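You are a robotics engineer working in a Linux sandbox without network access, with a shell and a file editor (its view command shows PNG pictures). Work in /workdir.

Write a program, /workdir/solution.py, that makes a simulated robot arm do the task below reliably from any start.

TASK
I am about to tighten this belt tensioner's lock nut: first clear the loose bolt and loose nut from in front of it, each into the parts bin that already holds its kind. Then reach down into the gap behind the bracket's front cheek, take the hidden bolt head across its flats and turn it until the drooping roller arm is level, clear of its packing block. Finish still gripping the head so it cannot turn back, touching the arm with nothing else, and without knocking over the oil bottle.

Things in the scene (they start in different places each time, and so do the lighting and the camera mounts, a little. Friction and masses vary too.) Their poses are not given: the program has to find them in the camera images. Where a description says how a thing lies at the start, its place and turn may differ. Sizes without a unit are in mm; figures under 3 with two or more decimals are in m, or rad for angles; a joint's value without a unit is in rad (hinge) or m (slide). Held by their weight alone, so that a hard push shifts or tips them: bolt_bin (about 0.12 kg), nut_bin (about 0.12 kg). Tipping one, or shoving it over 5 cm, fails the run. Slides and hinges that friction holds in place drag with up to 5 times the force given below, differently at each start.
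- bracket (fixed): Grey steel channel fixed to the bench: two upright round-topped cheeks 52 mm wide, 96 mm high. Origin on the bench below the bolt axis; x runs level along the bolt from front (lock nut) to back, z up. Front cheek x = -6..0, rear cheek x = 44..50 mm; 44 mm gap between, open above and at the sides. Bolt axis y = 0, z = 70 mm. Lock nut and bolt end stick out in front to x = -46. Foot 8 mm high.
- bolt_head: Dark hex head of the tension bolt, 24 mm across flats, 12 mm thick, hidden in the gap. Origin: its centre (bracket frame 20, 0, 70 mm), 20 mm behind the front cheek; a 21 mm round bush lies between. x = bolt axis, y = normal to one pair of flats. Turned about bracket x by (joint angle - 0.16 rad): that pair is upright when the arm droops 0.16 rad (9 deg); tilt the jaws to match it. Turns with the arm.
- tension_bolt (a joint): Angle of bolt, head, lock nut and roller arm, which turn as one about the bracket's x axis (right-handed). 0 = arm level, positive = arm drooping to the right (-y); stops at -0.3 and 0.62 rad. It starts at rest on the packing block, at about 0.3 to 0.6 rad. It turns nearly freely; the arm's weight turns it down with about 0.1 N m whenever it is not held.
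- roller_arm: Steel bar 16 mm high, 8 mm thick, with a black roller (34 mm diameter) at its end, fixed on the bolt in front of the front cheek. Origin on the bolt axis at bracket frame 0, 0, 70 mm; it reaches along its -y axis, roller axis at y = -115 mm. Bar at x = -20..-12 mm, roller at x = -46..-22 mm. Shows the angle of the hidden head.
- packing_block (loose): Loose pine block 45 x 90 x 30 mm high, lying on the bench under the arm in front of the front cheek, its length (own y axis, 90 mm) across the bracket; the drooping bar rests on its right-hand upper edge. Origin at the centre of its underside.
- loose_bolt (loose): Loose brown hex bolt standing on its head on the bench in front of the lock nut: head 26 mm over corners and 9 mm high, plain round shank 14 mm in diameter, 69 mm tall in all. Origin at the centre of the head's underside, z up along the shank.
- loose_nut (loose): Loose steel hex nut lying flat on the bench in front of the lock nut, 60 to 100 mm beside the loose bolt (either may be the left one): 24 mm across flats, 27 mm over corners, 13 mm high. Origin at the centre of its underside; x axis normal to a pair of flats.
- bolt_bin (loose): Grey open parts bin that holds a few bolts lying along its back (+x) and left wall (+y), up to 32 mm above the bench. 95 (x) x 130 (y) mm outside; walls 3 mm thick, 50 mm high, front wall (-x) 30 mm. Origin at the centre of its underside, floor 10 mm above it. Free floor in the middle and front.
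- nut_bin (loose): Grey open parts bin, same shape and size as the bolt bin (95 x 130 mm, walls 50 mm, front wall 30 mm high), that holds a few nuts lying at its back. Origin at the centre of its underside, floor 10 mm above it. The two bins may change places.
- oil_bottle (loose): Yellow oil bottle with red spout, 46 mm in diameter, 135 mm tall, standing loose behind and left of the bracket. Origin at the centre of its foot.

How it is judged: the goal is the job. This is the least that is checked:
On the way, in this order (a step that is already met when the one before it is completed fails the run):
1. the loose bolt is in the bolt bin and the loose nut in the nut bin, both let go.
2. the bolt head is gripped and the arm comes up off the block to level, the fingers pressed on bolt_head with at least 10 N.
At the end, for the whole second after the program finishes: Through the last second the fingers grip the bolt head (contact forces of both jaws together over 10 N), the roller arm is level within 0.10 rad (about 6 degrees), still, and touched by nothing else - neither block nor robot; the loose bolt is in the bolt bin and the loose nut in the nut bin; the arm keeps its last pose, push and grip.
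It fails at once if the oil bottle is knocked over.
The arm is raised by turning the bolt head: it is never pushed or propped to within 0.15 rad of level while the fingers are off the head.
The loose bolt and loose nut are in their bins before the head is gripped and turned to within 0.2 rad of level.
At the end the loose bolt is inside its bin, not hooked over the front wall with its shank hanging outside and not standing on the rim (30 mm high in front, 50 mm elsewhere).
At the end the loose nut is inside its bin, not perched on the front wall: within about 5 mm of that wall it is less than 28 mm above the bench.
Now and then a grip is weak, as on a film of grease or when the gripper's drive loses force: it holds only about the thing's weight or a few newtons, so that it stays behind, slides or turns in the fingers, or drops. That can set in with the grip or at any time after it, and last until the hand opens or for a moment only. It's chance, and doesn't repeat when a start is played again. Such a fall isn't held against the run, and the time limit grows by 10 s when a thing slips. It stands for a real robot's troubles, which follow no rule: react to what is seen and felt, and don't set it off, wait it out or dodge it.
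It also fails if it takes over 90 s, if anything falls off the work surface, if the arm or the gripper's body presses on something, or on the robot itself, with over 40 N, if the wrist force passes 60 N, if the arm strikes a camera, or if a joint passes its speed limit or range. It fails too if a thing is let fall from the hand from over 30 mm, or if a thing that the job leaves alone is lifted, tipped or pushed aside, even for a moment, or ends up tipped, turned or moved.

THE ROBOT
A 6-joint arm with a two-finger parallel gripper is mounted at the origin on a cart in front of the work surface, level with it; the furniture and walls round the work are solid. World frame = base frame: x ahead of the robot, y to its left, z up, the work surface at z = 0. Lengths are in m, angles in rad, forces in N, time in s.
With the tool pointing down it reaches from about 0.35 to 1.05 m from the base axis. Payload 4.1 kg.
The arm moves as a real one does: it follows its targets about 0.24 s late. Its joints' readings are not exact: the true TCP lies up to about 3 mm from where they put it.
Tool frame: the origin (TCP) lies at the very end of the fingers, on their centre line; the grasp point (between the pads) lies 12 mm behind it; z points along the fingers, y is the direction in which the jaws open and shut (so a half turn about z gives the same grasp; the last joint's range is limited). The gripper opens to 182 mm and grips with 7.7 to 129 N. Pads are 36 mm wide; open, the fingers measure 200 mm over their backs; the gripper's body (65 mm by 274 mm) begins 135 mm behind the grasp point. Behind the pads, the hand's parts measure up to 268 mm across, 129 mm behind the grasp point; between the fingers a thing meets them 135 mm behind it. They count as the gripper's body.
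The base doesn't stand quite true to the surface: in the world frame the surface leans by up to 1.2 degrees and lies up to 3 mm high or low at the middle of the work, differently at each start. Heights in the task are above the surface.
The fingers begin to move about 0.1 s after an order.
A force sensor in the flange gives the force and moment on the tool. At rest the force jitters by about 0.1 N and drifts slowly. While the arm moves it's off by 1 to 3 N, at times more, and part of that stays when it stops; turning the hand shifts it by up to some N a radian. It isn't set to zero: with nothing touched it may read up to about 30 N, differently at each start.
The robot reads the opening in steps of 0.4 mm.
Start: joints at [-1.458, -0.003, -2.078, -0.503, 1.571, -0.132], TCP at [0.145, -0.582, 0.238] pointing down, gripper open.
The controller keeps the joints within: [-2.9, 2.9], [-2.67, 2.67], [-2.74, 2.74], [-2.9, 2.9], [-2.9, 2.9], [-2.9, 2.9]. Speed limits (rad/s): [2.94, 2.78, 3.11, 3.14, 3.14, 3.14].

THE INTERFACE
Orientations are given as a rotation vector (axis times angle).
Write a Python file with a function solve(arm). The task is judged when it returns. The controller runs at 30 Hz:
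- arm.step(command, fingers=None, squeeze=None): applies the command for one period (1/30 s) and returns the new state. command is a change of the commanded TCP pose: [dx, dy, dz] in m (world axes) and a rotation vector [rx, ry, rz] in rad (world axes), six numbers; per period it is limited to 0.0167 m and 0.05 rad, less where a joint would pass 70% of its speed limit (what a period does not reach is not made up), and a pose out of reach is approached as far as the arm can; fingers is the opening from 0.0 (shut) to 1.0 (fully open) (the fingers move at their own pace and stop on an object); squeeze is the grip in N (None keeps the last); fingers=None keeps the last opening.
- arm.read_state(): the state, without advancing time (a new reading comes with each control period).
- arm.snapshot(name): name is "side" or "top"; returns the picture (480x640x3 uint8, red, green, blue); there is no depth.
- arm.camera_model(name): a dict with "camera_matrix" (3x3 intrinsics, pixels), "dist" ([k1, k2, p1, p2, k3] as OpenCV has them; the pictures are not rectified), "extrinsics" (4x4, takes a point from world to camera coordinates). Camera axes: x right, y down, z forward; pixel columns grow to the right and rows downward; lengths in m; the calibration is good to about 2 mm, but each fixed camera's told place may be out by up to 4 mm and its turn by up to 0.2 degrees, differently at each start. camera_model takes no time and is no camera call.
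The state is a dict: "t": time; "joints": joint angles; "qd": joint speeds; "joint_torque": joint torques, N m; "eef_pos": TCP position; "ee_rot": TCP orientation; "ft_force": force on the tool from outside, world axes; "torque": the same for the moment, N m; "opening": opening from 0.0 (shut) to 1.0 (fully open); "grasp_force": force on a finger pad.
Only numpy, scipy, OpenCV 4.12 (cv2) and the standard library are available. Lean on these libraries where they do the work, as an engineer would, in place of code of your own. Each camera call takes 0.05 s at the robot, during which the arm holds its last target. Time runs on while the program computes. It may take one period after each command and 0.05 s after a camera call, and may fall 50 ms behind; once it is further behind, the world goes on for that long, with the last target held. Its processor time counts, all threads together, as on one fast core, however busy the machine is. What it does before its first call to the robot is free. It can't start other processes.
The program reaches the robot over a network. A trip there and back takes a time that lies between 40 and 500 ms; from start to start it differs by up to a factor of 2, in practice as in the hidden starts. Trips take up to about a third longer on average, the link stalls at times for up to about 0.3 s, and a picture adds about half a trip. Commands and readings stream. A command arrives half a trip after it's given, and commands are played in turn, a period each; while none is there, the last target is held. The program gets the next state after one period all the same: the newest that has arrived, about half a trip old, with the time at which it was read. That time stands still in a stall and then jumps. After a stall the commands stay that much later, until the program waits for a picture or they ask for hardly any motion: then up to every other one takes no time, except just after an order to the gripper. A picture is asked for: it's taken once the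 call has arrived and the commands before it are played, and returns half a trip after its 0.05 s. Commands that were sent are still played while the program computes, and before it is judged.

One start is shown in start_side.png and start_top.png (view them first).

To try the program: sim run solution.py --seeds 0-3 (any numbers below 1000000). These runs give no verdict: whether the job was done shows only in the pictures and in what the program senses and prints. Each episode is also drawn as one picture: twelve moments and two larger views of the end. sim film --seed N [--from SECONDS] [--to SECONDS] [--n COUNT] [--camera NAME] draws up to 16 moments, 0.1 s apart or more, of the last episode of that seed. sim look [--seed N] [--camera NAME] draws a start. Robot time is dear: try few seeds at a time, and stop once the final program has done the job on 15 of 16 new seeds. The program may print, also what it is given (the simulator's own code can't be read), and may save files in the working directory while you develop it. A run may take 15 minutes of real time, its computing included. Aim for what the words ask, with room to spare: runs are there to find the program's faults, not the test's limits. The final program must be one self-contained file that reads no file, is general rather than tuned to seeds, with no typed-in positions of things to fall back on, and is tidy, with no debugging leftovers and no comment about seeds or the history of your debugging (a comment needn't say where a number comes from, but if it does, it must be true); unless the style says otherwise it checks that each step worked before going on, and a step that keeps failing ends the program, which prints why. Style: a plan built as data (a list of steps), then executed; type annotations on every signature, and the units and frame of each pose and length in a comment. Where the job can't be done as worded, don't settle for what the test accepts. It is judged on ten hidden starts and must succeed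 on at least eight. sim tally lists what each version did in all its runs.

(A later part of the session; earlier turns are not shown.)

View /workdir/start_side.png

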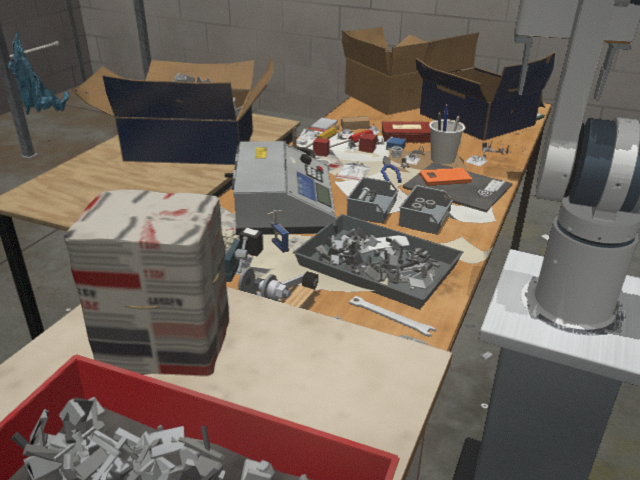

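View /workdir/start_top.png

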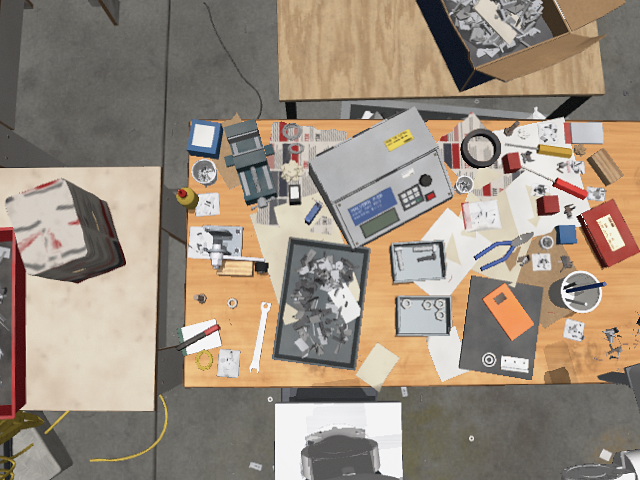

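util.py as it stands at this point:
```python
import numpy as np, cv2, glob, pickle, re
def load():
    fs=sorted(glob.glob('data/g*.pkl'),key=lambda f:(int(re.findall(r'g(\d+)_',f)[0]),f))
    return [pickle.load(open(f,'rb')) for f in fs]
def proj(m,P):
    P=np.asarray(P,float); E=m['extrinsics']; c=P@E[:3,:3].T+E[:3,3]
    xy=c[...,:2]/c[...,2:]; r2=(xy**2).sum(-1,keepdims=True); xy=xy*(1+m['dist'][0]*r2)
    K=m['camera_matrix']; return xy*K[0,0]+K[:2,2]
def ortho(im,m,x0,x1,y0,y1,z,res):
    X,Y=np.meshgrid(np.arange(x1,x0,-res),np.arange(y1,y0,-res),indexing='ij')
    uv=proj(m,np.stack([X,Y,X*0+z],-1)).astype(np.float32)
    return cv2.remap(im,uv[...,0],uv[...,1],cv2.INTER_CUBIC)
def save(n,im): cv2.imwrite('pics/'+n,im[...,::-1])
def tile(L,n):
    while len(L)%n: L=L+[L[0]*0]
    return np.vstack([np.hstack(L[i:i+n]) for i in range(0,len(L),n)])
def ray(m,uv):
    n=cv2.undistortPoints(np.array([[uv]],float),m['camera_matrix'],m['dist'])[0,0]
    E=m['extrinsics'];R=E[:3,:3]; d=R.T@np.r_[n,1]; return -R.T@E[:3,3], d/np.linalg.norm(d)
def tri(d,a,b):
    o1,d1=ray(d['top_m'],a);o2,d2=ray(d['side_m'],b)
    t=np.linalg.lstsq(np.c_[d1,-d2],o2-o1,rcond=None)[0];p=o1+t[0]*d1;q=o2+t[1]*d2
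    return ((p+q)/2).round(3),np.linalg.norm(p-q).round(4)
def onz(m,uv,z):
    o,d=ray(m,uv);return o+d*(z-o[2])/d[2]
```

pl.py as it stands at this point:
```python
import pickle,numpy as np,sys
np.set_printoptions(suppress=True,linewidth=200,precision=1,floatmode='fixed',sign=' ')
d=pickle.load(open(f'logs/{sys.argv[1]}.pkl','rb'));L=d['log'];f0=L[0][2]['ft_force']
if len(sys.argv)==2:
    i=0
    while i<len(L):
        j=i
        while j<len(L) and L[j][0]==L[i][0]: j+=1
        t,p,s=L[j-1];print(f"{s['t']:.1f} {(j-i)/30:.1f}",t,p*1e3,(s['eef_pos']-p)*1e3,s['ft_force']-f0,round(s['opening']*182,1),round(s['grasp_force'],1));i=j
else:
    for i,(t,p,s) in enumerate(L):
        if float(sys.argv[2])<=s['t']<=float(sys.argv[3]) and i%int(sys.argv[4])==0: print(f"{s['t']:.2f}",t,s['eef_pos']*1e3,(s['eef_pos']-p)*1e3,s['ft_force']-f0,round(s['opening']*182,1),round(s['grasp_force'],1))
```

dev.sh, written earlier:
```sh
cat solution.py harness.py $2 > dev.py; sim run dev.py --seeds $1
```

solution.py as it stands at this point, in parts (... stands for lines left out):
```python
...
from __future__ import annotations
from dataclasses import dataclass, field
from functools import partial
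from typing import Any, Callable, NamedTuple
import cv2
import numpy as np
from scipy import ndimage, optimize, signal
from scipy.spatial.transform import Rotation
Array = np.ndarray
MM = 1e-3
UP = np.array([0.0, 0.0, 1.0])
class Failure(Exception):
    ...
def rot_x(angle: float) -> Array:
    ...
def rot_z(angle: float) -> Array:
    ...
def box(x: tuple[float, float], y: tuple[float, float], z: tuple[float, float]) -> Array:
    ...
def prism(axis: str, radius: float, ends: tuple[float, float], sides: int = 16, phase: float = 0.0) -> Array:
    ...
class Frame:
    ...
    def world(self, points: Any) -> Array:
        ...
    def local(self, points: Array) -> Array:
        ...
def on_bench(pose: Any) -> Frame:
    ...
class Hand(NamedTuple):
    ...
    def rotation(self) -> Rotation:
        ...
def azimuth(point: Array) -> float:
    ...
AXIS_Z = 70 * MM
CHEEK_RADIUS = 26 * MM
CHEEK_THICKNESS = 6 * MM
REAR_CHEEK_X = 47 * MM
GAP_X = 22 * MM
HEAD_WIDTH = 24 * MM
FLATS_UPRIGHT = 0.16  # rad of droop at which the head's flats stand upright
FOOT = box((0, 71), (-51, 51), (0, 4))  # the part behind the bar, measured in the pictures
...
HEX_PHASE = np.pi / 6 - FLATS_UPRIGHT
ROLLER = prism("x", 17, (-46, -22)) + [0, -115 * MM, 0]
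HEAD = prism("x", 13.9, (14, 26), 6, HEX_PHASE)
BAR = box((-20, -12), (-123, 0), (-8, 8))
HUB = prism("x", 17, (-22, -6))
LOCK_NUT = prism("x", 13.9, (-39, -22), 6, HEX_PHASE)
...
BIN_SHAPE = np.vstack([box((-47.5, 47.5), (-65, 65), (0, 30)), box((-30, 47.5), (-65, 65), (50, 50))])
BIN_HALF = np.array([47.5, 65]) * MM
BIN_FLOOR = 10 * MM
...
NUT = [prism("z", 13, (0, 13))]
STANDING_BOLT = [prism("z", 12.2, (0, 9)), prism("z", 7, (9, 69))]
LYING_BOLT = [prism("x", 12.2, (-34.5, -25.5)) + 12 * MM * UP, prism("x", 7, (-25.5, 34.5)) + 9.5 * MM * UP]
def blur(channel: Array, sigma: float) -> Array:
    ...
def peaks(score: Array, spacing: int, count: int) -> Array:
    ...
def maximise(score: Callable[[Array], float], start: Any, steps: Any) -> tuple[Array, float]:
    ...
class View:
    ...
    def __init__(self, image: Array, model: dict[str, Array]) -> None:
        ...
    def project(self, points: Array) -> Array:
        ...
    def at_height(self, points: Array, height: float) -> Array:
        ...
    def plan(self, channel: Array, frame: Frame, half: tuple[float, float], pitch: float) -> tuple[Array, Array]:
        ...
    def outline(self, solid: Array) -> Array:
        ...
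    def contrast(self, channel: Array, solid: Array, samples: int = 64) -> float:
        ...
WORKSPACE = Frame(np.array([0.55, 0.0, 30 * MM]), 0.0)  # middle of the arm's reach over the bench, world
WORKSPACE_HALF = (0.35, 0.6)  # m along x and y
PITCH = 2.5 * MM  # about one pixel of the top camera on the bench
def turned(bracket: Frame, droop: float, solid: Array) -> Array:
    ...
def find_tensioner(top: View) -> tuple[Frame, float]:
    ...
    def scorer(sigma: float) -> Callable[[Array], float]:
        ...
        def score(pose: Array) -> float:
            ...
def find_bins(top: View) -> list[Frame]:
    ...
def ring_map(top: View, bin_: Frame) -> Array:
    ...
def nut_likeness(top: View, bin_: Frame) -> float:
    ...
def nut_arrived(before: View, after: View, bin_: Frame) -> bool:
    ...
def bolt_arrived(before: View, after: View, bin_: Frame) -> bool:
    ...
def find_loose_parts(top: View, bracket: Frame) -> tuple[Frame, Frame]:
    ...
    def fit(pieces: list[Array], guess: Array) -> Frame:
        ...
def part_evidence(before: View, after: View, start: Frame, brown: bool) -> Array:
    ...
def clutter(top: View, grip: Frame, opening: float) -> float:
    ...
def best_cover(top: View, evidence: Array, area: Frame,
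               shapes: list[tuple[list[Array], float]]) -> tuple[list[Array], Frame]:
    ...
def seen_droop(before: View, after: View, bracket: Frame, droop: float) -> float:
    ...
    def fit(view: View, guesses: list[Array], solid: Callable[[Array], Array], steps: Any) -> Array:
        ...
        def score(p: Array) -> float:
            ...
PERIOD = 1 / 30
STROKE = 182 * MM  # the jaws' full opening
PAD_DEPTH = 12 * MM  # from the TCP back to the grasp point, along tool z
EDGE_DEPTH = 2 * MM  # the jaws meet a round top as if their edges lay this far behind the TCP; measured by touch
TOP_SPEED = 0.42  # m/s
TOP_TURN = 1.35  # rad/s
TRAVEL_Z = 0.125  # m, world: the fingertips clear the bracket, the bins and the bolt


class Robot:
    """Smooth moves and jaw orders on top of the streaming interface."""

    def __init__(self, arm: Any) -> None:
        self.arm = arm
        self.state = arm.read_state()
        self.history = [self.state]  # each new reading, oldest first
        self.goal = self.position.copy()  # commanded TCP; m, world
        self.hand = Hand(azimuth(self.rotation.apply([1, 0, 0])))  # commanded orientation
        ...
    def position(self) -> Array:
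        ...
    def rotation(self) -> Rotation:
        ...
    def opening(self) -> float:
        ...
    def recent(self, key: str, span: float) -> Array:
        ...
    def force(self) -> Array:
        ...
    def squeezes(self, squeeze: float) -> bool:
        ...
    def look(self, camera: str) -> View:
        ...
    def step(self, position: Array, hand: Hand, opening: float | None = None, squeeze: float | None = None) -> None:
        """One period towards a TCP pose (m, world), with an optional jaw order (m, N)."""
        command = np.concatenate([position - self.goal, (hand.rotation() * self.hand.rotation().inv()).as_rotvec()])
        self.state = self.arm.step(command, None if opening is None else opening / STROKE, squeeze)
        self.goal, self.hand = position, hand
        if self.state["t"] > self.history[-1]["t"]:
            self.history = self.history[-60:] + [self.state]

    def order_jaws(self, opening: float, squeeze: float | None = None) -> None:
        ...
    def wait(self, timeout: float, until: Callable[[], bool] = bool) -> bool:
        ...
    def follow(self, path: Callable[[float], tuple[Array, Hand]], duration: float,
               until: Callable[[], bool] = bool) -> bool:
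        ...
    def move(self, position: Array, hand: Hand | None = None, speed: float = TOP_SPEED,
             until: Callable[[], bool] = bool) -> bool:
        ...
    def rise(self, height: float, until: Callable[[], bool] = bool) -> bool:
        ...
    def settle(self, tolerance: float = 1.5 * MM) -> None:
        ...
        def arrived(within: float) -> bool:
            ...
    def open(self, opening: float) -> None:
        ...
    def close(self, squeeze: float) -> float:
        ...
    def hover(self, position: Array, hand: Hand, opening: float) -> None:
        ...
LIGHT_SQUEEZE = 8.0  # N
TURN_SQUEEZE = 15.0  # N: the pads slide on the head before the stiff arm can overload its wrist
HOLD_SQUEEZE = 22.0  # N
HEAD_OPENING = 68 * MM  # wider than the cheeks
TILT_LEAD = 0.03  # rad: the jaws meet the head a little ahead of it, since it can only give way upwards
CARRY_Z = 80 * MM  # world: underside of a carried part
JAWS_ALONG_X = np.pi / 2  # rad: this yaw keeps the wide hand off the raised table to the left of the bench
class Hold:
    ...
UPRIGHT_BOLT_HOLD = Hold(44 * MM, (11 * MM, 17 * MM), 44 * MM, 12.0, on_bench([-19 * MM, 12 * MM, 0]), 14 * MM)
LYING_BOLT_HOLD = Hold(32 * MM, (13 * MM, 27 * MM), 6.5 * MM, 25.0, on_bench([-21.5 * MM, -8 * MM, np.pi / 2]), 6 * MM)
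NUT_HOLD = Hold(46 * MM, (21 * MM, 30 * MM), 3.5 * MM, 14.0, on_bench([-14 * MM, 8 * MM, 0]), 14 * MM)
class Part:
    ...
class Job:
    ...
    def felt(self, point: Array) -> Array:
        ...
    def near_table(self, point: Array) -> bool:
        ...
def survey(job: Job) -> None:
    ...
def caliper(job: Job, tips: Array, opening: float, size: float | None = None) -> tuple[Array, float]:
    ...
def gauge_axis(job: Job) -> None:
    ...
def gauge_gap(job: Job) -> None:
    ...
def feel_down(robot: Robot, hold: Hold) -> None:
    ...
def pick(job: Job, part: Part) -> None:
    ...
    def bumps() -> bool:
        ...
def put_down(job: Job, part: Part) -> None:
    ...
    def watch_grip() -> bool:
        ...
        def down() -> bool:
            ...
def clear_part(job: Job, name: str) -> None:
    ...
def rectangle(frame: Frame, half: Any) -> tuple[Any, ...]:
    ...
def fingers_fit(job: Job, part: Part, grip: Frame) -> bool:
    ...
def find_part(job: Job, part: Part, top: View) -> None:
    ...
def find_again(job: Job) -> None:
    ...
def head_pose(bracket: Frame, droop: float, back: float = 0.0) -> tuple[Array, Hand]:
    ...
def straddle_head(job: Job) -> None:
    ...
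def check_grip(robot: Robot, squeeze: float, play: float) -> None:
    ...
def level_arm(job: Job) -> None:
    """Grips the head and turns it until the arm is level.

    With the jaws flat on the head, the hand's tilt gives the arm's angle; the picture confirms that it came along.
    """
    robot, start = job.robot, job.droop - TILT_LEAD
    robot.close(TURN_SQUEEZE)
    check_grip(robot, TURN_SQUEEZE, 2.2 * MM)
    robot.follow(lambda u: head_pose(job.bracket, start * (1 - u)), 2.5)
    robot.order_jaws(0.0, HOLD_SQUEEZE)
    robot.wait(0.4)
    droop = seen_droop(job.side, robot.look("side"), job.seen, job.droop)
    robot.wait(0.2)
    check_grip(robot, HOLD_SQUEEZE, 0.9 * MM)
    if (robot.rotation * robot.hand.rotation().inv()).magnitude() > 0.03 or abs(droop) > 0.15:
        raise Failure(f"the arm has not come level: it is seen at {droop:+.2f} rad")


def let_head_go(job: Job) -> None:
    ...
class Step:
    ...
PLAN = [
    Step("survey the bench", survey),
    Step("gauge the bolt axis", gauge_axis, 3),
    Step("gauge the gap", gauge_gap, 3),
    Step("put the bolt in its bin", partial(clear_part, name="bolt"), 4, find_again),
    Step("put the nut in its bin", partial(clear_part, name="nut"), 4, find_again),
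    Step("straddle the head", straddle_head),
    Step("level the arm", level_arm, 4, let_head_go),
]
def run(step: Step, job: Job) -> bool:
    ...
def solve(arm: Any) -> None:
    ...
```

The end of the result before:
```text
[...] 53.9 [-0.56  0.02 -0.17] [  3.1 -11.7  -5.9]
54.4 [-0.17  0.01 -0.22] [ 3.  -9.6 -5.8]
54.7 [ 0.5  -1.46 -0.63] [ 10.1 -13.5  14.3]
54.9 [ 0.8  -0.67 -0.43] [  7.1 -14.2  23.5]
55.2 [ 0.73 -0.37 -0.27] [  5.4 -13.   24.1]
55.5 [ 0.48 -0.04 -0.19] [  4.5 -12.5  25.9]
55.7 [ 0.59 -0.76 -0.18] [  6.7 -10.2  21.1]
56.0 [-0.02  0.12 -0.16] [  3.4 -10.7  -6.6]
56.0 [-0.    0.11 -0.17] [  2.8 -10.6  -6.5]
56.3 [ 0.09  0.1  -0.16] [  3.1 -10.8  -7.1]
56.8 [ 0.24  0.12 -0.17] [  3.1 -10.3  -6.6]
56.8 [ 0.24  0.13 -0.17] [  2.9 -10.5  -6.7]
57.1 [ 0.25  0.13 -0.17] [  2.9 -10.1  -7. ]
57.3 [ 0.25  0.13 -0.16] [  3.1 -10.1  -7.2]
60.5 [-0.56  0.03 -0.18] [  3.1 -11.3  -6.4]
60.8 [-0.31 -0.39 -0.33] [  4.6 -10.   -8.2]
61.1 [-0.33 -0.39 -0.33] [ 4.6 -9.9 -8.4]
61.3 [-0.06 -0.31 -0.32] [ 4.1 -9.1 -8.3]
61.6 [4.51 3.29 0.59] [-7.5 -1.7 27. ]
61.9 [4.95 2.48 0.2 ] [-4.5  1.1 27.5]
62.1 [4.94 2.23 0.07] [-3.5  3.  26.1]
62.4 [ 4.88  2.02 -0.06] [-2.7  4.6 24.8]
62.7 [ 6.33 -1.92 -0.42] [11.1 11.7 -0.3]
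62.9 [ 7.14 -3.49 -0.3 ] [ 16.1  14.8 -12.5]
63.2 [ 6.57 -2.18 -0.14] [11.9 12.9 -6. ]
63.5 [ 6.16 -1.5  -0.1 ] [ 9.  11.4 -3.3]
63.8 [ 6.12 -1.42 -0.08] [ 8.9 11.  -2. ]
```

```bash
cd /workdir; sed -i 's/magnitude() > 0.03 or/magnitude() > 0.04 or/' solution.py; rm logs/*; sh dev.sh 100-107 | grep -v drawn
cat > t6.py <<'E'
from util import *
from solution import *
for f in sorted(glob.glob('logs/*.pkl')):
    d=pickle.load(open(f,'rb'));P=d['pics']
    if P[-1][0]!='side' or len(P)<3: continue
    top=View(*P[0][2:]);s0=View(*P[1][2:]);s1=View(*P[-1][2:]);b,th=find_tensioner(top)
    bar=box((-20,-12),(-92,-38),(-8,8));W=blur(s1.warmth,.6)
    def sc(p):
        o=s1.outline(turned(b,p[0],bar)+p[1]*s1.rot[0]); e=np.roll(o,-1,0)-o; l=np.linalg.norm(e,axis=1); t=0
        for k in np.argsort(-l)[:2]:
            q=o[k]+np.linspace(0,1,40)[:,None]*e[k]; n=.7*e[k,::-1]*[1,-1]/l[k]
            t+=(ndimage.map_coordinates(W,(q+n).T[::-1],order=1)-ndimage.map_coordinates(W,(q-n).T[::-1],order=1)).mean()
        return t
    p,_=maximise(sc,max(([a,u] for a in np.arange(-.1,.11,.02) for u in np.arange(-.016,.016,.001)),key=sc),(.01,.0005))
    s=d['log'][-1][2];tilt=np.arcsin(-(rot_z(-b.yaw)@Rotation.from_rotvec(s['ee_rot']).apply([0,0,-1]))[1])
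    print(f,'bar',round(p[0],3),'roller',round(seen_droop(s0,s1,b,th),3),'hand',round(tilt+.16,3),round(s['opening']*182,1),b.origin[:2].round(3),round(b.yaw,2))
E
python3 t6.py
```

```text
seed 100: ran (49.18 s, 0.58 s of it while the program computed)
  peaks (forces smoothed over 0.04 s; joint_speed as a share of its limit): {'wrist_N': 30.76, 'joint_speed': 0.41}
  printed:
    key 44302
    [0.0] survey the bench True | [9.6] gauge the bolt axis True | [14.6] gauge the gap True off [-1.4  5.2 -1.4] droop 0.474| [27.9] put the bolt in its bin True 0.00640551517782572| [39.7] put the nut in its bin True | [43.6] straddle the head True | seen 0.072 [47.7] level the arm True | Done: bolt and nut are in their bins, and the arm is held level by the bolt head.
seed 101: ran (47.29 s, 0.54 s of it while the program computed)
  peaks (forces smoothed over 0.04 s; joint_speed as a share of its limit): {'wrist_N': 35.19, 'joint_speed': 0.41}
  printed:
    key 53366
    [0.0] survey the bench True | [9.2] gauge the bolt axis True | [14.1] gauge the gap True off [-4.4 -0.1 -0.8] droop 0.494| [27.0] put the bolt in its bin True 0.010985944921867788| [38.2] put the nut in its bin True | [42.0] straddle the head True | seen 0.05 [45.9] level the arm True | Done: bolt and nut are in their bins, and the arm is held level by the bolt head.
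seed 102: ran (54.83 s, 0.61 s of it while the program computed)
  peaks (forces smoothed over 0.04 s; joint_speed as a share of its limit): {'wrist_N': 26.67, 'joint_speed': 0.41}
  printed:
    key 109707
    [0.0] survey the bench True | [9.7] gauge the bolt axis True | [14.3] gauge the gap True off [-7.3 -4.6  2. ] droop 0.411| [27.4] put the bolt in its bin True 0.005888127180221629| put the nut in its bin, try 1 of 4: the arm does not reach its pose
    FOUND [('bolt', array([0.406, 0.296, 0.   ]), 1.57, 0.0, False, True), ('nut', array([0.402, 0.363, 0.   ]), 1.57, 0.0, False, False)]
    put the nut in its bin, try 2 of 4: the arm does not reach its pose
    FOUND [('bolt', array([0.406, 0.296, 0.   ]), 1.57, 0.0, False, True), ('nut', array([0.402, 0.363, 0.   ]), 1.57, 0.0, False, False)]
    put the nut in its bin, try 3 of 4: the arm does not reach its pose
    FOUND [('bolt', array([0.406, 0.296, 0.   ]), 1.57, 0.0, False, True), ('nut', array([0.402, 0.363, 0.   ]), 1.57, 0.0, False, False)]
    put the nut in its bin, try 4 of 4: the arm does not reach its pose
    [53.4] put the nut in its bin False | Stopped: could not put the nut in its bin.
seed 103: ran (48.0 s, 0.57 s of it while the program computed)
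  peaks (forces smoothed over 0.04 s; joint_speed as a share of its limit): {'wrist_N': 28.11, 'joint_speed': 0.41}
  printed:
    key 68522
    [0.0] survey the bench True | [9.5] gauge the bolt axis True | [14.3] gauge the gap True off [-5.7 -7.6 -1.4] droop 0.391| [27.6] put the bolt in its bin True 0.006678709459750749| [38.6] put the nut in its bin True | [42.5] straddle the head True | seen 0.099 [46.6] level the arm True | Done: bolt and nut are in their bins, and the arm is held level by the bolt head.
seed 104: ran (47.15 s, 0.59 s of it while the program computed)
  peaks (forces smoothed over 0.04 s; joint_speed as a share of its limit): {'wrist_N': 30.37, 'joint_speed': 0.41}
  printed:
    key 89638
    [0.0] survey the bench True | [9.1] gauge the bolt axis True | [13.7] gauge the gap True off [ 2.6 -0.6  1.3] droop 0.501| [26.3] put the bolt in its bin True 0.006199870940995576| [37.9] put the nut in its bin True | [41.7] straddle the head True | seen 0.038 [45.8] level the arm True | Done: bolt and nut are in their bins, and the arm is held level by the bolt head.
seed 105: ran (50.04 s, 0.56 s of it while the program computed)
  peaks (forces smoothed over 0.04 s; joint_speed as a share of its limit): {'wrist_N': 31.3, 'joint_speed': 0.41}
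  printed:
    key 110773
    [0.0] survey the bench True | [10.1] gauge the bolt axis True | [15.2] gauge the gap True off [-6.1 -7.3  2.5] droop 0.382| [28.4] put the bolt in its bin True 0.01321847095665249| [40.4] put the nut in its bin True | [44.4] straddle the head True | seen 0.014 [48.5] level the arm True | Done: bolt and nut are in their bins, and the arm is held level by the bolt head.
seed 106: ran (50.81 s, 0.62 s of it while the program computed)
  peaks (forces smoothed over 0.04 s; joint_speed as a share of its limit): {'wrist_N': 28.54, 'joint_speed': 0.41}
  printed:
    key 40527
    [0.0] survey the bench True | [9.4] gauge the bolt axis True | [14.1] gauge the gap True off [-2.1  1.6  3.3] droop 0.374| [26.9] put the bolt in its bin True 0.011735702536704057| [40.0] put the nut in its bin True | [45.5] straddle the head True | seen 0.019 [49.4] level the arm True | Done: bolt and nut are in their bins, and the arm is held level by the bolt head.
seed 107: ran (55.17 s, 0.61 s of it while the program computed)
  peaks (forces smoothed over 0.04 s; joint_speed as a share of its limit): {'wrist_N': 22.9, 'joint_speed': 0.41}
  printed:
    key 88810
    [0.0] survey the bench True | [9.1] gauge the bolt axis True | [13.9] gauge the gap True off [-3.   3.6 -1.8] droop 0.4| [26.2] put the bolt in its bin True 0.010677874558178577| put the nut in its bin, try 1 of 4: the arm does not reach its pose
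    FOUND [('bolt', array([0.416, 0.225, 0.   ]), 1.57, 0.0, False, True), ('nut', array([0.413, 0.299, 0.   ]), 1.57, 0.0, False, False)]
    put the nut in its bin, try 2 of 4: the arm does not reach its pose
    FOUND [('bolt', array([0.416, 0.225, 0.   ]), 1.57, 0.0, False, True), ('nut', array([0.413, 0.299, 0.   ]), 1.57, 0.0, False, False)]
    put the nut in its bin, try 3 of 4: the arm does not reach its pose
    FOUND [('bolt', array([0.416, 0.225, 0.   ]), 1.57, 0.0, False, True), ('nut', array([0.413, 0.299, 0.   ]), 1.57, 0.0, False, False)]
    put the nut in its bin, try 4 of 4: the arm does not reach its pose
    [53.8] put the nut in its bin False | Stopped: could not put the nut in its bin.
8 run
logs/110773.pkl bar 0.061 roller 0.014 hand 0.003 24.0 [0.555 0.326] 0.01
logs/40527.pkl bar 0.031 roller 0.019 hand 0.005 24.0 [0.578 0.259] 0.03
logs/44302.pkl bar 0.058 roller 0.072 hand 0.005 24.0 [0.572 0.276] -0.18
logs/53366.pkl bar 0.001 roller 0.05 hand 0.004 23.7 [0.577 0.278] 0.08
logs/68522.pkl bar 0.072 roller 0.099 hand 0.004 24.0 [0.532 0.281] 0.19
logs/89638.pkl bar -0.04 roller 0.038 hand 0.004 24.0 [0.558 0.284] -0.05
```

```bash
cd /workdir; python3 pl.py 109707 27 34 6 | cut -c1-140; python3 pl.py 88810 | awk '$1>25 && $1<42'|cut -c1-150
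```

```text
27.13 clear_part/move [ 441.2  155.5  125.5] [  4.0 -99.1  -1.3] [-0.6 -0.2 -1.2] 27.9 0.0
27.33 clear_part/move [ 435.4  219.2  124.9] [  0.4 -70.1  -2.1] [ 1.8  0.4  0.4] 27.9 0.0
27.73 clear_part/pick/hover/move [ 432.4  288.3  126.5] [-1.6 -9.0 -0.4] [ 0.4  0.0 -0.2] 27.9 0.0
27.93 clear_part/pick/hover/move [ 433.0  295.3  127.3] [ 16.4 -29.3   1.2] [ 1.9 -1.3  0.0] 27.9 0.0
28.13 clear_part/pick/hover/move [ 422.7  314.3  127.1] [ 26.0 -41.6   2.0] [ 1.3  0.1  0.3] 27.9 0.0
28.34 clear_part/pick/hover/open [ 403.4  344.6  126.0] [  8.7 -14.2   1.0] [-0.1  0.5 -0.4] 27.9 0.0
28.53 clear_part/pick/hover/settle [ 395.9  356.2  125.7] [ 1.2 -2.7  0.7] [ 0.6 -0.8 -0.0] 45.0 0.0
28.73 clear_part/pick/hover/settle [ 395.0  357.9  125.8] [ 0.3 -0.9  0.8] [ 0.9 -0.8 -0.3] 45.8 0.0
28.93 clear_part/pick/move [ 394.9  358.3  125.8] [ 0.1 -0.6  3.1] [ 0.8 -1.1  0.4] 46.2 0.0
29.14 clear_part/pick/move [ 396.0  359.4  125.2] [  1.3   0.5  18.9] [ 0.5 -0.8  0.5] 46.2 0.0
29.33 clear_part/pick/move [ 400.2  362.3  117.6] [  5.4   3.4  37.5] [ 0.8  0.2  0.9] 46.2 0.0
29.53 clear_part/pick/move [ 398.6  361.2   93.1] [  3.9   2.4  42.7] [ 1.1 -0.7  0.1] 46.2 0.0
29.74 clear_part/pick/move [ 398.6  361.2   63.5] [  3.9   2.4  39.4] [ 0.3 -0.0 -0.2] 46.2 0.0
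29.93 clear_part/pick/move [ 398.1  360.9   36.8] [  3.4   2.0  29.0] [ 1.1 -0.8 -0.1] 46.2 0.0
30.14 clear_part/pick [ 397.2  360.3   15.9] [  2.5   1.4  10.4] [ 1.0  0.3  0.1] 46.2 0.0
30.34 clear_part/pick [ 395.4  359.1    8.1] [ 0.7  0.2  2.6] [ 0.8 -0.4 -0.5] 46.2 0.0
30.54 clear_part/pick [ 395.4  359.1    7.4] [ 0.7  0.2  1.9] [ 0.7 -0.4  0.2] 46.2 0.0
30.73 clear_part/pick/settle [ 395.0  358.8    6.7] [ 0.3 -0.0  1.3] [ 0.9 -0.0  0.1] 46.2 0.0
30.93 clear_part/pick/close [ 395.0  358.4    6.4] [ 0.2 -0.5  0.9] [ 0.6 -0.6  0.1] 46.2 0.0
31.13 clear_part/pick/close [ 395.0  358.2    6.3] [ 0.3 -0.6  0.8] [ 0.4 -0.4  1.3] 25.6 14.4
31.34 clear_part/put_down/rise/move [ 395.0  358.2    6.3] [ 0.3 -0.6  0.8] [ 0.6 -0.4  1.2] 25.6 14.4
31.54 clear_part/put_down/rise/move [ 395.0  358.2    6.3] [  0.3  -0.6 -24.1] [ 0.6 -0.5  1.3] 25.6 14.4
31.74 clear_part/put_down/rise/move [ 391.8  356.1   17.2] [ -2.9  -2.8 -54.8] [ 0.9 -0.8 -2.6] 25.6 14.4
31.93 clear_part/put_down/move [ 389.0  354.3   49.2] [ -5.5  -2.9 -35.1] [-0.3  0.1 -0.5] 25.6 14.4
32.13 clear_part/put_down/move [ 390.8  355.4   75.1] [-1.7 22.1 -9.2] [ 1.4 -0.1  0.0] 25.6 14.4
32.33 clear_part/put_down/move [ 393.7  347.8   85.6] [  5.3  61.7   1.3] [ 1.6  2.3 -0.1] 25.6 14.4
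32.54 clear_part/put_down/move [ 389.0  303.4   84.4] [  6.4  82.0   0.1] [ 0.2  2.0 -0.5] 25.6 14.4
32.73 clear_part/put_down/move [ 384.3  248.0   84.2] [  8.3 102.7  -0.1] [ 0.5  1.7 -0.4] 25.6 14.4
32.93 clear_part/put_down/move [ 381.0  177.9   86.1] [  12.2  114.2    1.8] [-0.6  0.6 -0.1] 25.6 14.4
33.13 clear_part/put_down/move [ 376.2   99.8   86.9] [  14.5  117.2    2.6] [-0.2  0.8 -1.1] 25.6 14.4
33.34 clear_part/put_down/move [ 376.8   17.0   91.5] [  21.7  109.1    7.2] [ 1.1 -0.5 -1.1] 25.6 14.4
33.53 clear_part/put_down/move [370.9 -56.0  92.0] [ 21.2  98.2   7.7] [ 2.9  0.7  0.6] 25.6 14.4
33.73 clear_part/put_down/move [ 357.9 -119.1   87.4] [ 12.0  78.8   3.1] [ 0.5 -1.3 -0.3] 25.6 14.4
33.94 clear_part/put_down/move [ 353.0 -171.9   87.6] [  8.8  45.3   3.3] [ 0.1 -1.6 -0.5] 25.6 14.4
26.2 1.7 clear_part/move [ 453.2  246.9  123.2] [ -0.2 -47.7  -1.0] [-1.7  5.5  0.3] 27.9 0.0
26.4 0.1 clear_part/pick/hover/rise/move [ 453.2  247.4  124.5] [ -2.7 -10.1  -2.0] [-1.6  3.9  0.5] 27.9 0.0
26.9 0.5 clear_part/pick/hover/move [ 409.3  301.0  125.0] [ 30.2 -31.0   2.0] [-0.2  2.8  0.5] 27.9 0.0
27.0 0.0 clear_part/pick/hover/open/order_jaws [ 408.8  301.7  125.0] [ 28.0 -26.6   3.0] [-0.1  3.3 -0.1] 27.9 0.0
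27.3 0.3 clear_part/pick/hover/open [ 408.8  301.7  125.0] [ 4.3 -1.5  2.2] [-0.9  3.4  0.5] 44.7 0.0
27.7 0.5 clear_part/pick/hover/settle [ 408.8  301.7  125.0] [ 0.4 -0.4  0.9] [-1.0  3.3 -0.1] 46.2 0.0
28.9 1.2 clear_part/pick/move [ 408.8  301.7    2.0] [-1.0 -0.8 20.8] [-0.5  3.3  0.3] 46.2 0.0
29.6 0.6 clear_part/pick [ 408.8  301.7    1.7] [ 0.3 -0.1  1.5] [-1.8  3.0  0.5] 46.2 0.0
29.6 0.0 clear_part/pick/settle [ 408.8  301.7    1.7] [ 0.3 -0.2  1.4] [-1.8  3.1  0.8] 46.2 0.0
29.6 0.0 clear_part/pick/close/order_jaws [ 408.8  301.7    1.7] [ 0.2 -0.2  1.3] [-1.8  3.1  0.8] 46.2 0.0
30.1 0.5 clear_part/pick/close [ 408.8  301.7    1.7] [ 0.1 -0.2  0.9] [-2.2  3.0  2.4] 23.7 14.0
30.6 0.5 clear_part/put_down/rise/move [ 408.8  301.7   83.4] [ -6.0  -3.4 -53.1] [-1.4  4.1 -1.2] 23.7 14.0
32.5 1.8 clear_part/put_down/move [ 353.5 -203.8   84.4] [ 5.2 47.1 -0.3] [ 0.5  2.3 -0.2] 23.7 14.0
33.3 0.8 clear_part/put_down/settle [ 353.4 -204.3   84.4] [ 3.9 -0.2  3.1] [ 0.6  3.0  0.2] 23.7 14.0
34.2 0.8 clear_part/put_down/move [ 353.4 -204.3   20.3] [ 9.3 -5.2 26.0] [ 1.1  2.3  0.2] 23.7 14.0
38.2 4.0 clear_part/put_down/settle [ 353.4 -204.3   20.0] [ 4.0 -0.6  3.2] [ 1.5  2.4  0.1] 23.7 14.0
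38.2 0.0 find_again/find_again/open/order_jaws [ 353.4 -204.3   20.0] [ 4.0 -0.6  3.2] [ 1.3  2.3  0.1] 23.7 14.0
38.4 0.2 find_again/find_again/open [ 353.4 -204.3   20.0] [ 4.0 -0.6  3.2] [ 1.1  2.7  0.4] 28.6 0.0
39.0 0.6 find_again/find_again/hover/rise/move [ 353.4 -204.3  124.1] [ -1.5   4.1 -57.3] [ 0.7  2.6 -0.9] 29.8 0.0
40.6 1.6 find_again/find_again/hover/move [ 145.1 -581.3  237.6] [ 26.7  40.5 -10.0] [ 0.9 -1.6  1.3] 29.8 0.0
40.7 0.0 find_again/find_again/hover/open/order_jaws [ 144.8 -581.8  237.8] [23.0 34.3 -8.2] [ 0.2 -0.6  1.9] 29.8 0.0
41.5 0.9 find_again/find_again/hover/open [ 144.8 -581.8  237.8] [ 4.3 -0.2  3.2] [ 0.9  0.4  0.0] 180.9 0.0
```

```bash
cd /workdir; python3 - <<'E'
import pickle,numpy as np,glob
np.set_printoptions(suppress=True,precision=3,linewidth=150)
for f in glob.glob('logs/*.pkl'):
    L=pickle.load(open(f,'rb'))['log'];Q=np.array([s['joints'] for _,_,s in L]);print(f,Q.min(0),Q.max(0),min(np.hypot(*g[:2]) for _,g,_ in L).round(3))
L=pickle.load(open('logs/88810.pkl','rb'))['log']
for t,g,s in L[::4]:
    if 31<s['t']<35: print(s['eef_pos'],np.hypot(*s['eef_pos'][:2]).round(3),s['joints'])
E
```

```text
logs/68522.pkl [-1.458 -0.507 -2.742 -1.353  1.417 -1.426] [ 0.462  0.391 -2.078 -0.489  1.772  0.232] 0.361
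logs/44302.pkl [-1.459 -0.438 -2.74  -1.375  1.437 -1.203] [ 0.521  0.438 -2.016 -0.503  1.837  0.566] 0.387
logs/53366.pkl [-1.458 -0.441 -2.72  -1.308  1.421 -1.342] [ 0.465  0.449 -1.994 -0.503  1.875  0.314] 0.378
logs/88810.pkl [-1.459 -0.515 -2.736 -1.315  1.57  -1.449] [ 0.479  0.41  -2.061 -0.483  1.577  0.157] 0.374
logs/110773.pkl [-1.459 -0.504 -2.732 -1.226  1.427 -1.209] [ 0.561  0.449 -2.001 -0.485  1.755  0.452] 0.373
logs/40527.pkl [-1.458 -0.424 -2.736 -1.334  1.422 -1.32 ] [ 0.442  0.438 -2.01  -0.503  1.754  0.335] 0.379
logs/89638.pkl [-1.459 -0.464 -2.711 -1.349  1.428 -1.222] [ 0.481  0.423 -2.038 -0.503  1.875  0.451] 0.393
logs/109707.pkl [-1.459 -0.534 -2.739 -1.249  1.566 -1.15 ] [ 0.589  0.42  -2.049 -0.469  1.577  0.436] 0.362
[0.407 0.294 0.083] 0.502 [ 0.469  0.095 -2.479 -1.006  1.571 -1.074]
[0.406 0.272 0.086] 0.489 [ 0.428  0.062 -2.508 -1.002  1.571 -1.048]
[0.403 0.239 0.086] 0.468 [ 0.366  0.018 -2.553 -1.002  1.571 -1.014]
[0.399 0.198 0.086] 0.446 [ 0.283 -0.036 -2.604 -0.999  1.571 -0.977]
[0.395 0.15  0.086] 0.422 [ 0.176 -0.095 -2.655 -0.991  1.571 -0.942]
[0.39  0.102 0.087] 0.403 [ 0.058 -0.15  -2.696 -0.978  1.571 -0.915]
[0.386 0.045 0.087] 0.389 [-0.089 -0.198 -2.726 -0.957  1.571 -0.891]
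[ 0.383 -0.005  0.089] 0.383 [-0.221 -0.222 -2.735 -0.943  1.571 -0.872]
[ 0.378 -0.06   0.089] 0.382 [-0.364 -0.227 -2.736 -0.939  1.571 -0.851]
[ 0.367 -0.103  0.086] 0.381 [-0.482 -0.215 -2.734 -0.938  1.571 -0.829]
[ 0.36  -0.141  0.084] 0.387 [-0.577 -0.189 -2.718 -0.941  1.571 -0.805]
[ 0.357 -0.17   0.084] 0.395 [-0.646 -0.163 -2.699 -0.949  1.571 -0.785]
[ 0.355 -0.188  0.084] 0.402 [-0.686 -0.145 -2.686 -0.955  1.571 -0.771]
[ 0.356 -0.198  0.086] 0.407 [-0.702 -0.136 -2.677 -0.96   1.571 -0.765]
[ 0.357 -0.202  0.087] 0.41 [-0.708 -0.132 -2.673 -0.963  1.571 -0.763]
[ 0.357 -0.204  0.087] 0.411 [-0.71  -0.131 -2.672 -0.964  1.57  -0.762]
[ 0.357 -0.204  0.087] 0.411 [-0.711 -0.13  -2.671 -0.964  1.57  -0.762]
[ 0.357 -0.205  0.087] 0.412 [-0.712 -0.13  -2.67  -0.965  1.57  -0.762]
[ 0.357 -0.205  0.088] 0.412 [-0.712 -0.129 -2.67  -0.965  1.57  -0.762]
[ 0.358 -0.206  0.087] 0.413 [-0.712 -0.125 -2.67  -0.972  1.57  -0.762]
[ 0.362 -0.209  0.085] 0.418 [-0.712 -0.102 -2.67  -1.003  1.57  -0.762]
[ 0.364 -0.21   0.076] 0.42 [-0.712 -0.056 -2.676 -1.058  1.57  -0.762]
[ 0.363 -0.21   0.061] 0.419 [-0.712  0.006 -2.688 -1.13   1.57  -0.762]
[ 0.363 -0.209  0.046] 0.419 [-0.712  0.074 -2.697 -1.204  1.57  -0.762]
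[ 0.362 -0.209  0.035] 0.418 [-0.712  0.128 -2.703 -1.261  1.57  -0.762]
[ 0.361 -0.208  0.027] 0.416 [-0.712  0.161 -2.708 -1.296  1.57  -0.762]
[ 0.359 -0.207  0.025] 0.414 [-0.712  0.169 -2.713 -1.308  1.57  -0.762]
[ 0.359 -0.206  0.025] 0.414 [-0.712  0.171 -2.715 -1.313  1.57  -0.762]
[ 0.358 -0.206  0.024] 0.413 [-0.712  0.172 -2.716 -1.314  1.57  -0.762]
[ 0.358 -0.205  0.024] 0.413 [-0.712  0.173 -2.717 -1.315  1.57  -0.762]
```

```bash
cd /workdir; python3 - <<'E'
import pickle,numpy as np,glob
from scipy.optimize import least_squares
X=[]
for f in glob.glob('logs/*.pkl'):
    for t,g,s in pickle.load(open(f,'rb'))['log']:
        if 'head' not in t and 'level' not in t and s['joints'][2]<-2.55 and np.abs(s['qd']).max()<.5: X.append((np.hypot(*s['eef_pos'][:2]),s['eef_pos'][2],s['joints'][2]))
X=np.array(X);r=least_squares(lambda p:np.hypot(X[:,0]-p[0],X[:,1]-p[1])-p[2]-p[3]*(X[:,2]+2.74),[.2,0,.2,.5]);print(r.x,np.abs(r.fun).max(),len(X),X.min(0),X.max(0))
E
```

```text
[ 0.22087536 -0.0088939   0.1859897   0.4093345 ] 0.008199009897250378 1208 [ 0.37932055  0.0028991  -2.74168023] [ 0.47220274  0.13940166 -2.5600189 ]
```

```bash
cd /workdir; python3 - <<'E'
s=open('solution.py').read()
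def rep(a,b,n=1):
    global s
    assert s.count(a)==n,(a,s.count(a)); s=s.replace(a,b)
rep('''

class Robot:''','''
# With the tool upright the elbow folds to its stop on a circle in (distance from the base axis, z); m, world.
FOLD_CENTRE = np.array([0.22, -0.01])
FOLD_RADIUS = 0.186 + 16 * MM  # fitted to joint readings, plus a margin
LEAN_GAIN = 0.4  # m per rad: how far leaning the hand outwards moves the wrist away from that circle


def commanded_rotation(position: Array, hand: Hand) -> Rotation:
    """Tool orientation (world) at a TCP position (m, world): leans outwards near the base, for the elbow's sake."""
    inside = FOLD_RADIUS - np.linalg.norm([np.hypot(*position[:2]), position[2]] - FOLD_CENTRE)
    lean = np.clip(inside / LEAN_GAIN, 0.0, 0.25)
    return Rotation.from_rotvec(rot_z(azimuth(position)) @ [0, lean, 0]) * hand.rotation()


class Robot:''')
rep('''        command = np.concatenate([position - self.goal, (hand.rotation() * self.hand.rotation().inv()).as_rotvec()])
''','''        turn = commanded_rotation(position, hand) * commanded_rotation(self.goal, self.hand).inv()
        command = np.concatenate([position - self.goal, turn.as_rotvec()])
''')
open('solution.py','w').write(s)
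E
cat > only.py <<'E'
def sweep(job):
    r=job.robot; r.close(15); cur=job.droop-.03
    for a in (cur,.3,.2,.1,0,-.08):
        r.follow(lambda u:head_pose(job.bracket,cur+(a-cur)*u),.9); cur=a; r.wait(.7); v=r.look('side'); r.wait(.1)
        tilt=np.arcsin(-(rot_z(-job.seen.yaw)@r.rotation.apply([0,0,-1]))[1]); print('\nhand',round(tilt+.16,3),round(r.opening*1e3,1),end=' '); seen_droop(job.side,v,job.seen,job.droop)
PLAN=PLAN[:3]+[PLAN[5],Step('sweep',sweep)]
E
sh dev.sh 103 only.py; sh dev.sh 102 | grep -v drawn;  sh dev.sh 107 | grep -v drawn; python3 t4.py 68522
```

View /workdir/pics/a.png

```text
seed 103: ran (33.06 s, 0.55 s of it while the program computed)
  peaks (forces smoothed over 0.04 s; joint_speed as a share of its limit): {'wrist_N': 29.43, 'joint_speed': 0.41}
  printed:
    key 68522
    [0.0] survey the bench True | [9.5] gauge the bolt axis True | [14.3] gauge the gap True off [-5.7 -7.6 -1.4] droop 0.391| [19.5] straddle the head True | 
    hand 0.362 24.0 seen 0.391 
    hand 0.303 24.0 seen 0.359 
    hand 0.203 24.0 seen 0.282 
    hand 0.103 24.0 seen 0.197 
    hand 0.003 24.0 seen 0.094 
    hand -0.077 24.0 seen 0.01 [31.6] sweep True | Done: bolt and nut are in their bins, and the arm is held level by the bolt head.
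seed 103 drawn, picture: /workdir/pics/film_44_103.png
1 run
seed 102: ran (48.13 s, 0.59 s of it while the program computed)
  peaks (forces smoothed over 0.04 s; joint_speed as a share of its limit): {'wrist_N': 34.32, 'joint_speed': 0.41}
  printed:
    key 109707
    [0.0] survey the bench True | [9.6] gauge the bolt axis True | [14.1] gauge the gap True off [-7.4 -4.6  2. ] droop 0.411| [27.1] put the bolt in its bin True 0.005949263184725002| [39.1] put the nut in its bin True | [42.8] straddle the head True | seen -0.012 [46.8] level the arm True | Done: bolt and nut are in their bins, and the arm is held level by the bolt head.
1 run
seed 107: ran (46.69 s, 0.53 s of it while the program computed)
  peaks (forces smoothed over 0.04 s; joint_speed as a share of its limit): {'wrist_N': 29.36, 'joint_speed': 0.41}
  printed:
    key 88810
    [0.0] survey the bench True | [9.1] gauge the bolt axis True | [13.8] gauge the gap True off [-3.   3.6 -1.8] droop 0.4| [26.1] put the bolt in its bin True 0.010648023446895458| [37.8] put the nut in its bin True | [41.4] straddle the head True | seen 0.064 [45.3] level the arm True | Done: bolt and nut are in their bins, and the arm is held level by the bolt head.
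1 run
68522 0.391 block [-33.  -29.7   0. ] 0.397 seen 0.01
```

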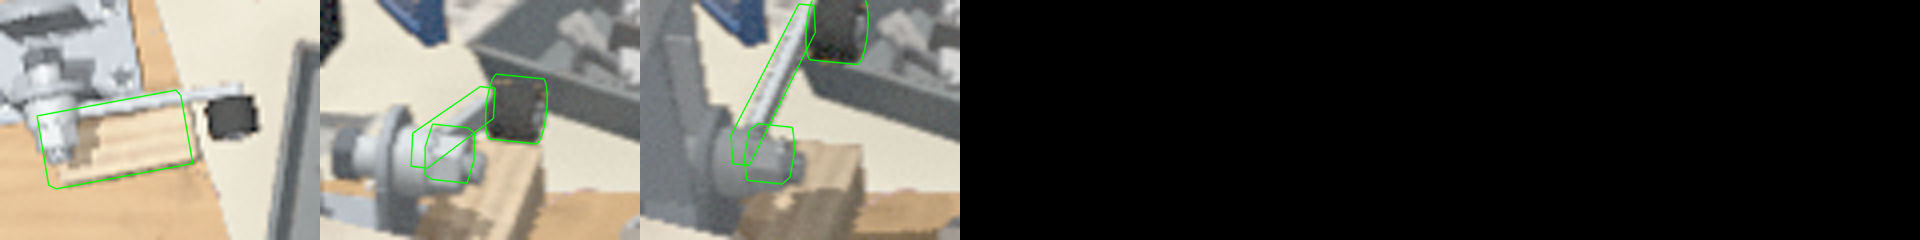

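```bash
cd /workdir; cat > t7.py <<'E'
from util import *
from solution import *
d=pickle.load(open('logs/68522.pkl','rb'));P=d['pics']
top=View(*P[0][2:]);V=[View(*p[2:]) for p in P[1:]];b,th=find_tensioner(top);s0=V[0]
l0=blur(s0.light,1.);ac=s0.rot[:2]
sh=max((maximise(lambda p:s0.contrast(l0,turned(b,th,ROLLER)+p@ac),[u,v],(MM,MM)) for u in(-.006,0,.006) for v in (-.006,0,.006)),key=lambda f:f[1])[0]@ac
print(sh)
L=[];f=14
for v,a in zip(V,[th,.362,.303,.203,.103,.003,-.077]):
    c=v.project(turned(b,a,ROLLER).mean(0)+sh);o=np.round(c).astype(int)-[18,17]
    im=cv2.resize((255*np.clip(v.image[o[1]:o[1]+34,o[0]:o[0]+34]/160,0,1)**.7).astype('uint8'),None,fx=f,fy=f,interpolation=cv2.INTER_CUBIC)
    for s in (ROLLER,prism('x',7,(-47,-47))+[0,-.115,0]): cv2.polylines(im,[np.round(((v.outline(turned(b,a,s)+sh)-o+.5)*f-.5)*16).astype(np.int32)],True,(0,255,0),1,cv2.LINE_AA,4)
    L.append(im)
save('a.png',tile(L,4))
E
python3 t7.py
```

View /workdir/pics/a.png

```text
[-0.00322993 -0.00399145  0.00404653]
```

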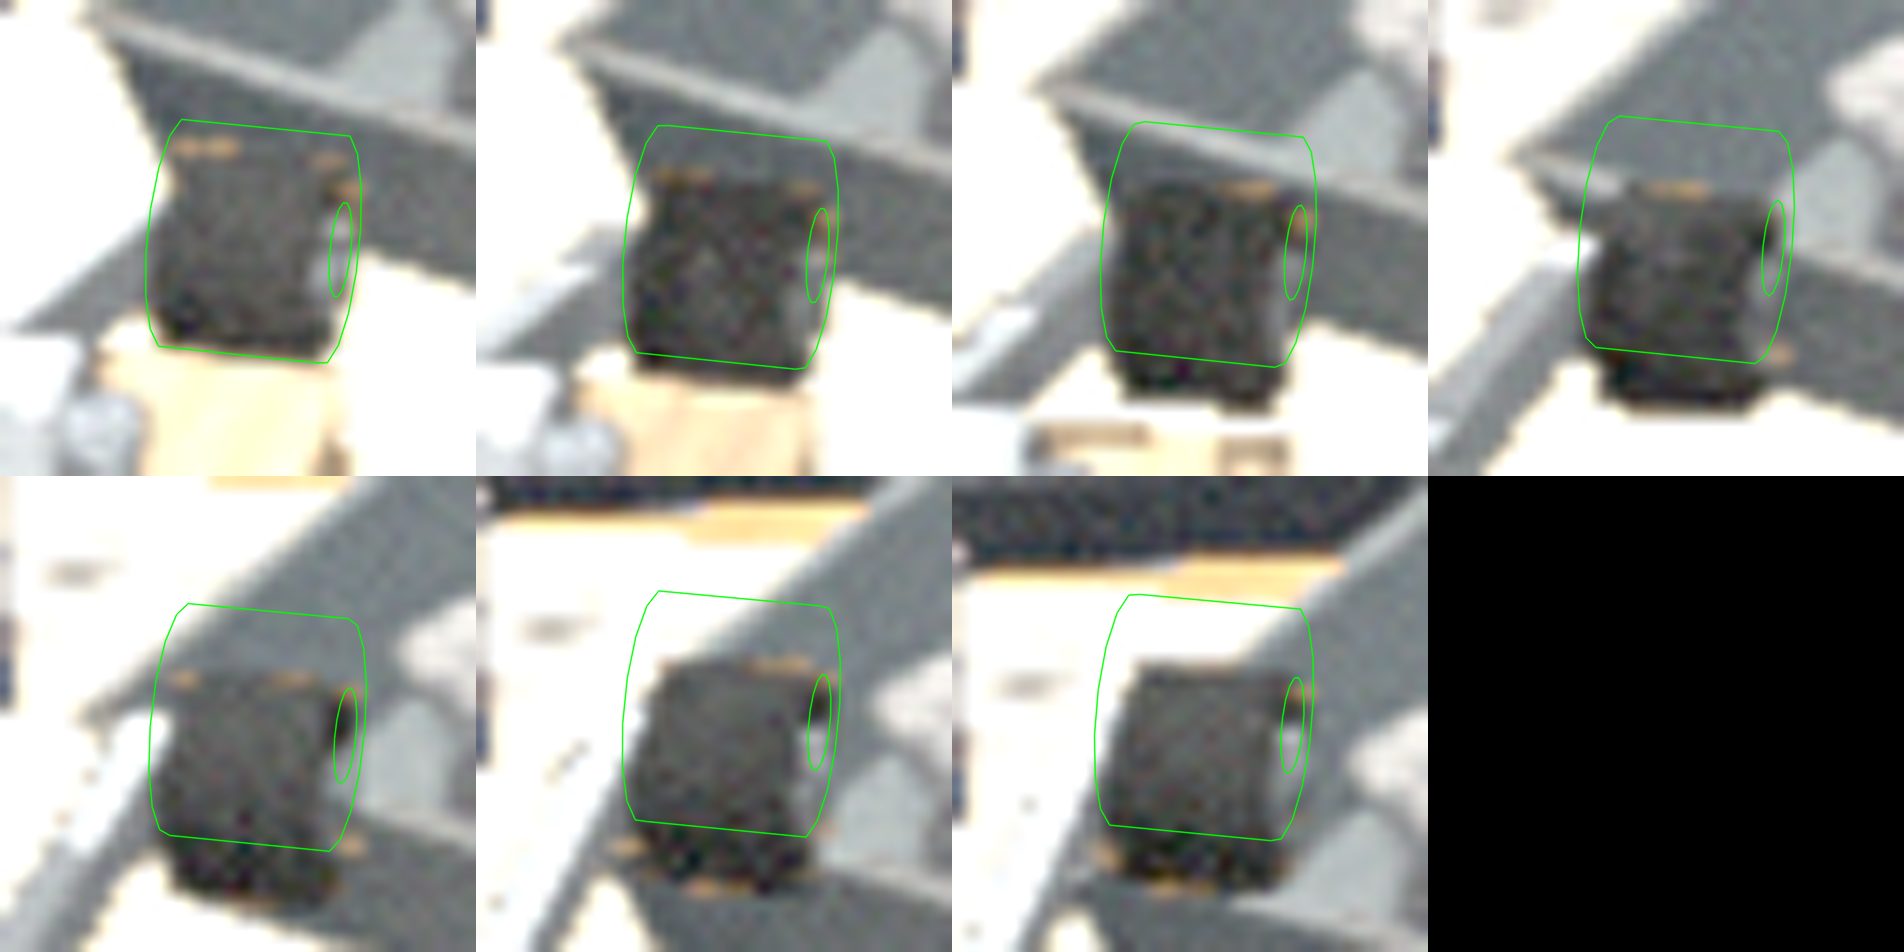

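```bash
cd /workdir; cat > only.py <<'E'
def touch(job):
    r=job.robot;b=job.bracket; out=[]
    top=AXIS_Z+13.86*MM*np.cos(job.droop-.16)
    for nm,p,h,y in (('head',b.world([20*MM,0,top]),2.5,np.pi/2),('roller',turned(b,job.droop,ROLLER).mean(0)+17*MM*UP-rot_z(b.yaw)@[.008,0,0],9,0)):
        r.hover(np.append(p[:2],TRAVEL_Z),Hand(b.yaw+y),0.); r.move(p+h*MM*UP,speed=.1); r.settle(1.0*MM); f=r.force()
        for i in range(400):
            r.step(r.goal-UP*.0014/30,r.hand)
            if r.state['ft_force'][2]-f[2]>2.5: break
        out.append(r.position[2]-p[2]); print(nm,round(out[-1]*1e3,1),end=' '); r.step(r.goal+UP*.005,r.hand)
    print('true droop',round(np.arcsin(np.sin(job.droop)-(out[1]-out[0])/.115),3))
PLAN=PLAN[:3]+[Step('touch',touch)]+PLAN[5:]
E
sh dev.sh 103 only.py; sh dev.sh 6 only.py;sh dev.sh 102 only.py
```

```text
seed 103: ran (42.71 s, 0.58 s of it while the program computed)
  peaks (forces smoothed over 0.04 s; joint_speed as a share of its limit): {'wrist_N': 27.87, 'joint_speed': 0.41}
  printed:
    key 68522
    [0.0] survey the bench True | [9.5] gauge the bolt axis True | [14.3] gauge the gap True off [-5.7 -7.6 -1.4] droop 0.391| head -0.0 roller 1.2 true droop 0.38
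    [33.2] touch True | [37.3] straddle the head True | seen 0.099 [41.3] level the arm True | Done: bolt and nut are in their bins, and the arm is held level by the bolt head.
seed 103 drawn, picture: /workdir/pics/film_47_103.png
1 run
seed 6: ran (40.26 s, 0.58 s of it while the program computed)
  peaks (forces smoothed over 0.04 s; joint_speed as a share of its limit): {'wrist_N': 30.72, 'joint_speed': 0.41}
  printed:
    key 54522
    [0.0] survey the bench True | [9.1] gauge the bolt axis True | [13.7] gauge the gap True off [-3.4 -0.3  2.2] droop 0.461| head 0.7 roller 0.8 true droop 0.46
    [30.9] touch True | [34.9] straddle the head True | seen 0.035 [38.9] level the arm True | Done: bolt and nut are in their bins, and the arm is held level by the bolt head.
seed 6 drawn, picture: /workdir/pics/film_48_6.png
1 run
seed 102: ran (44.68 s, 0.62 s of it while the program computed)
  peaks (forces smoothed over 0.04 s; joint_speed as a share of its limit): {'wrist_N': 34.24, 'joint_speed': 0.41}
  printed:
    key 109707
    [0.0] survey the bench True | [9.6] gauge the bolt axis True | [14.1] gauge the gap True off [-7.4 -4.6  2. ] droop 0.411| head -0.5 roller -3.9 true droop 0.443
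    [35.2] touch True | [39.3] straddle the head True | seen -0.013 [43.3] level the arm True | Done: bolt and nut are in their bins, and the arm is held level by the bolt head.
seed 102 drawn, picture: /workdir/pics/film_49_102.png
1 run
```

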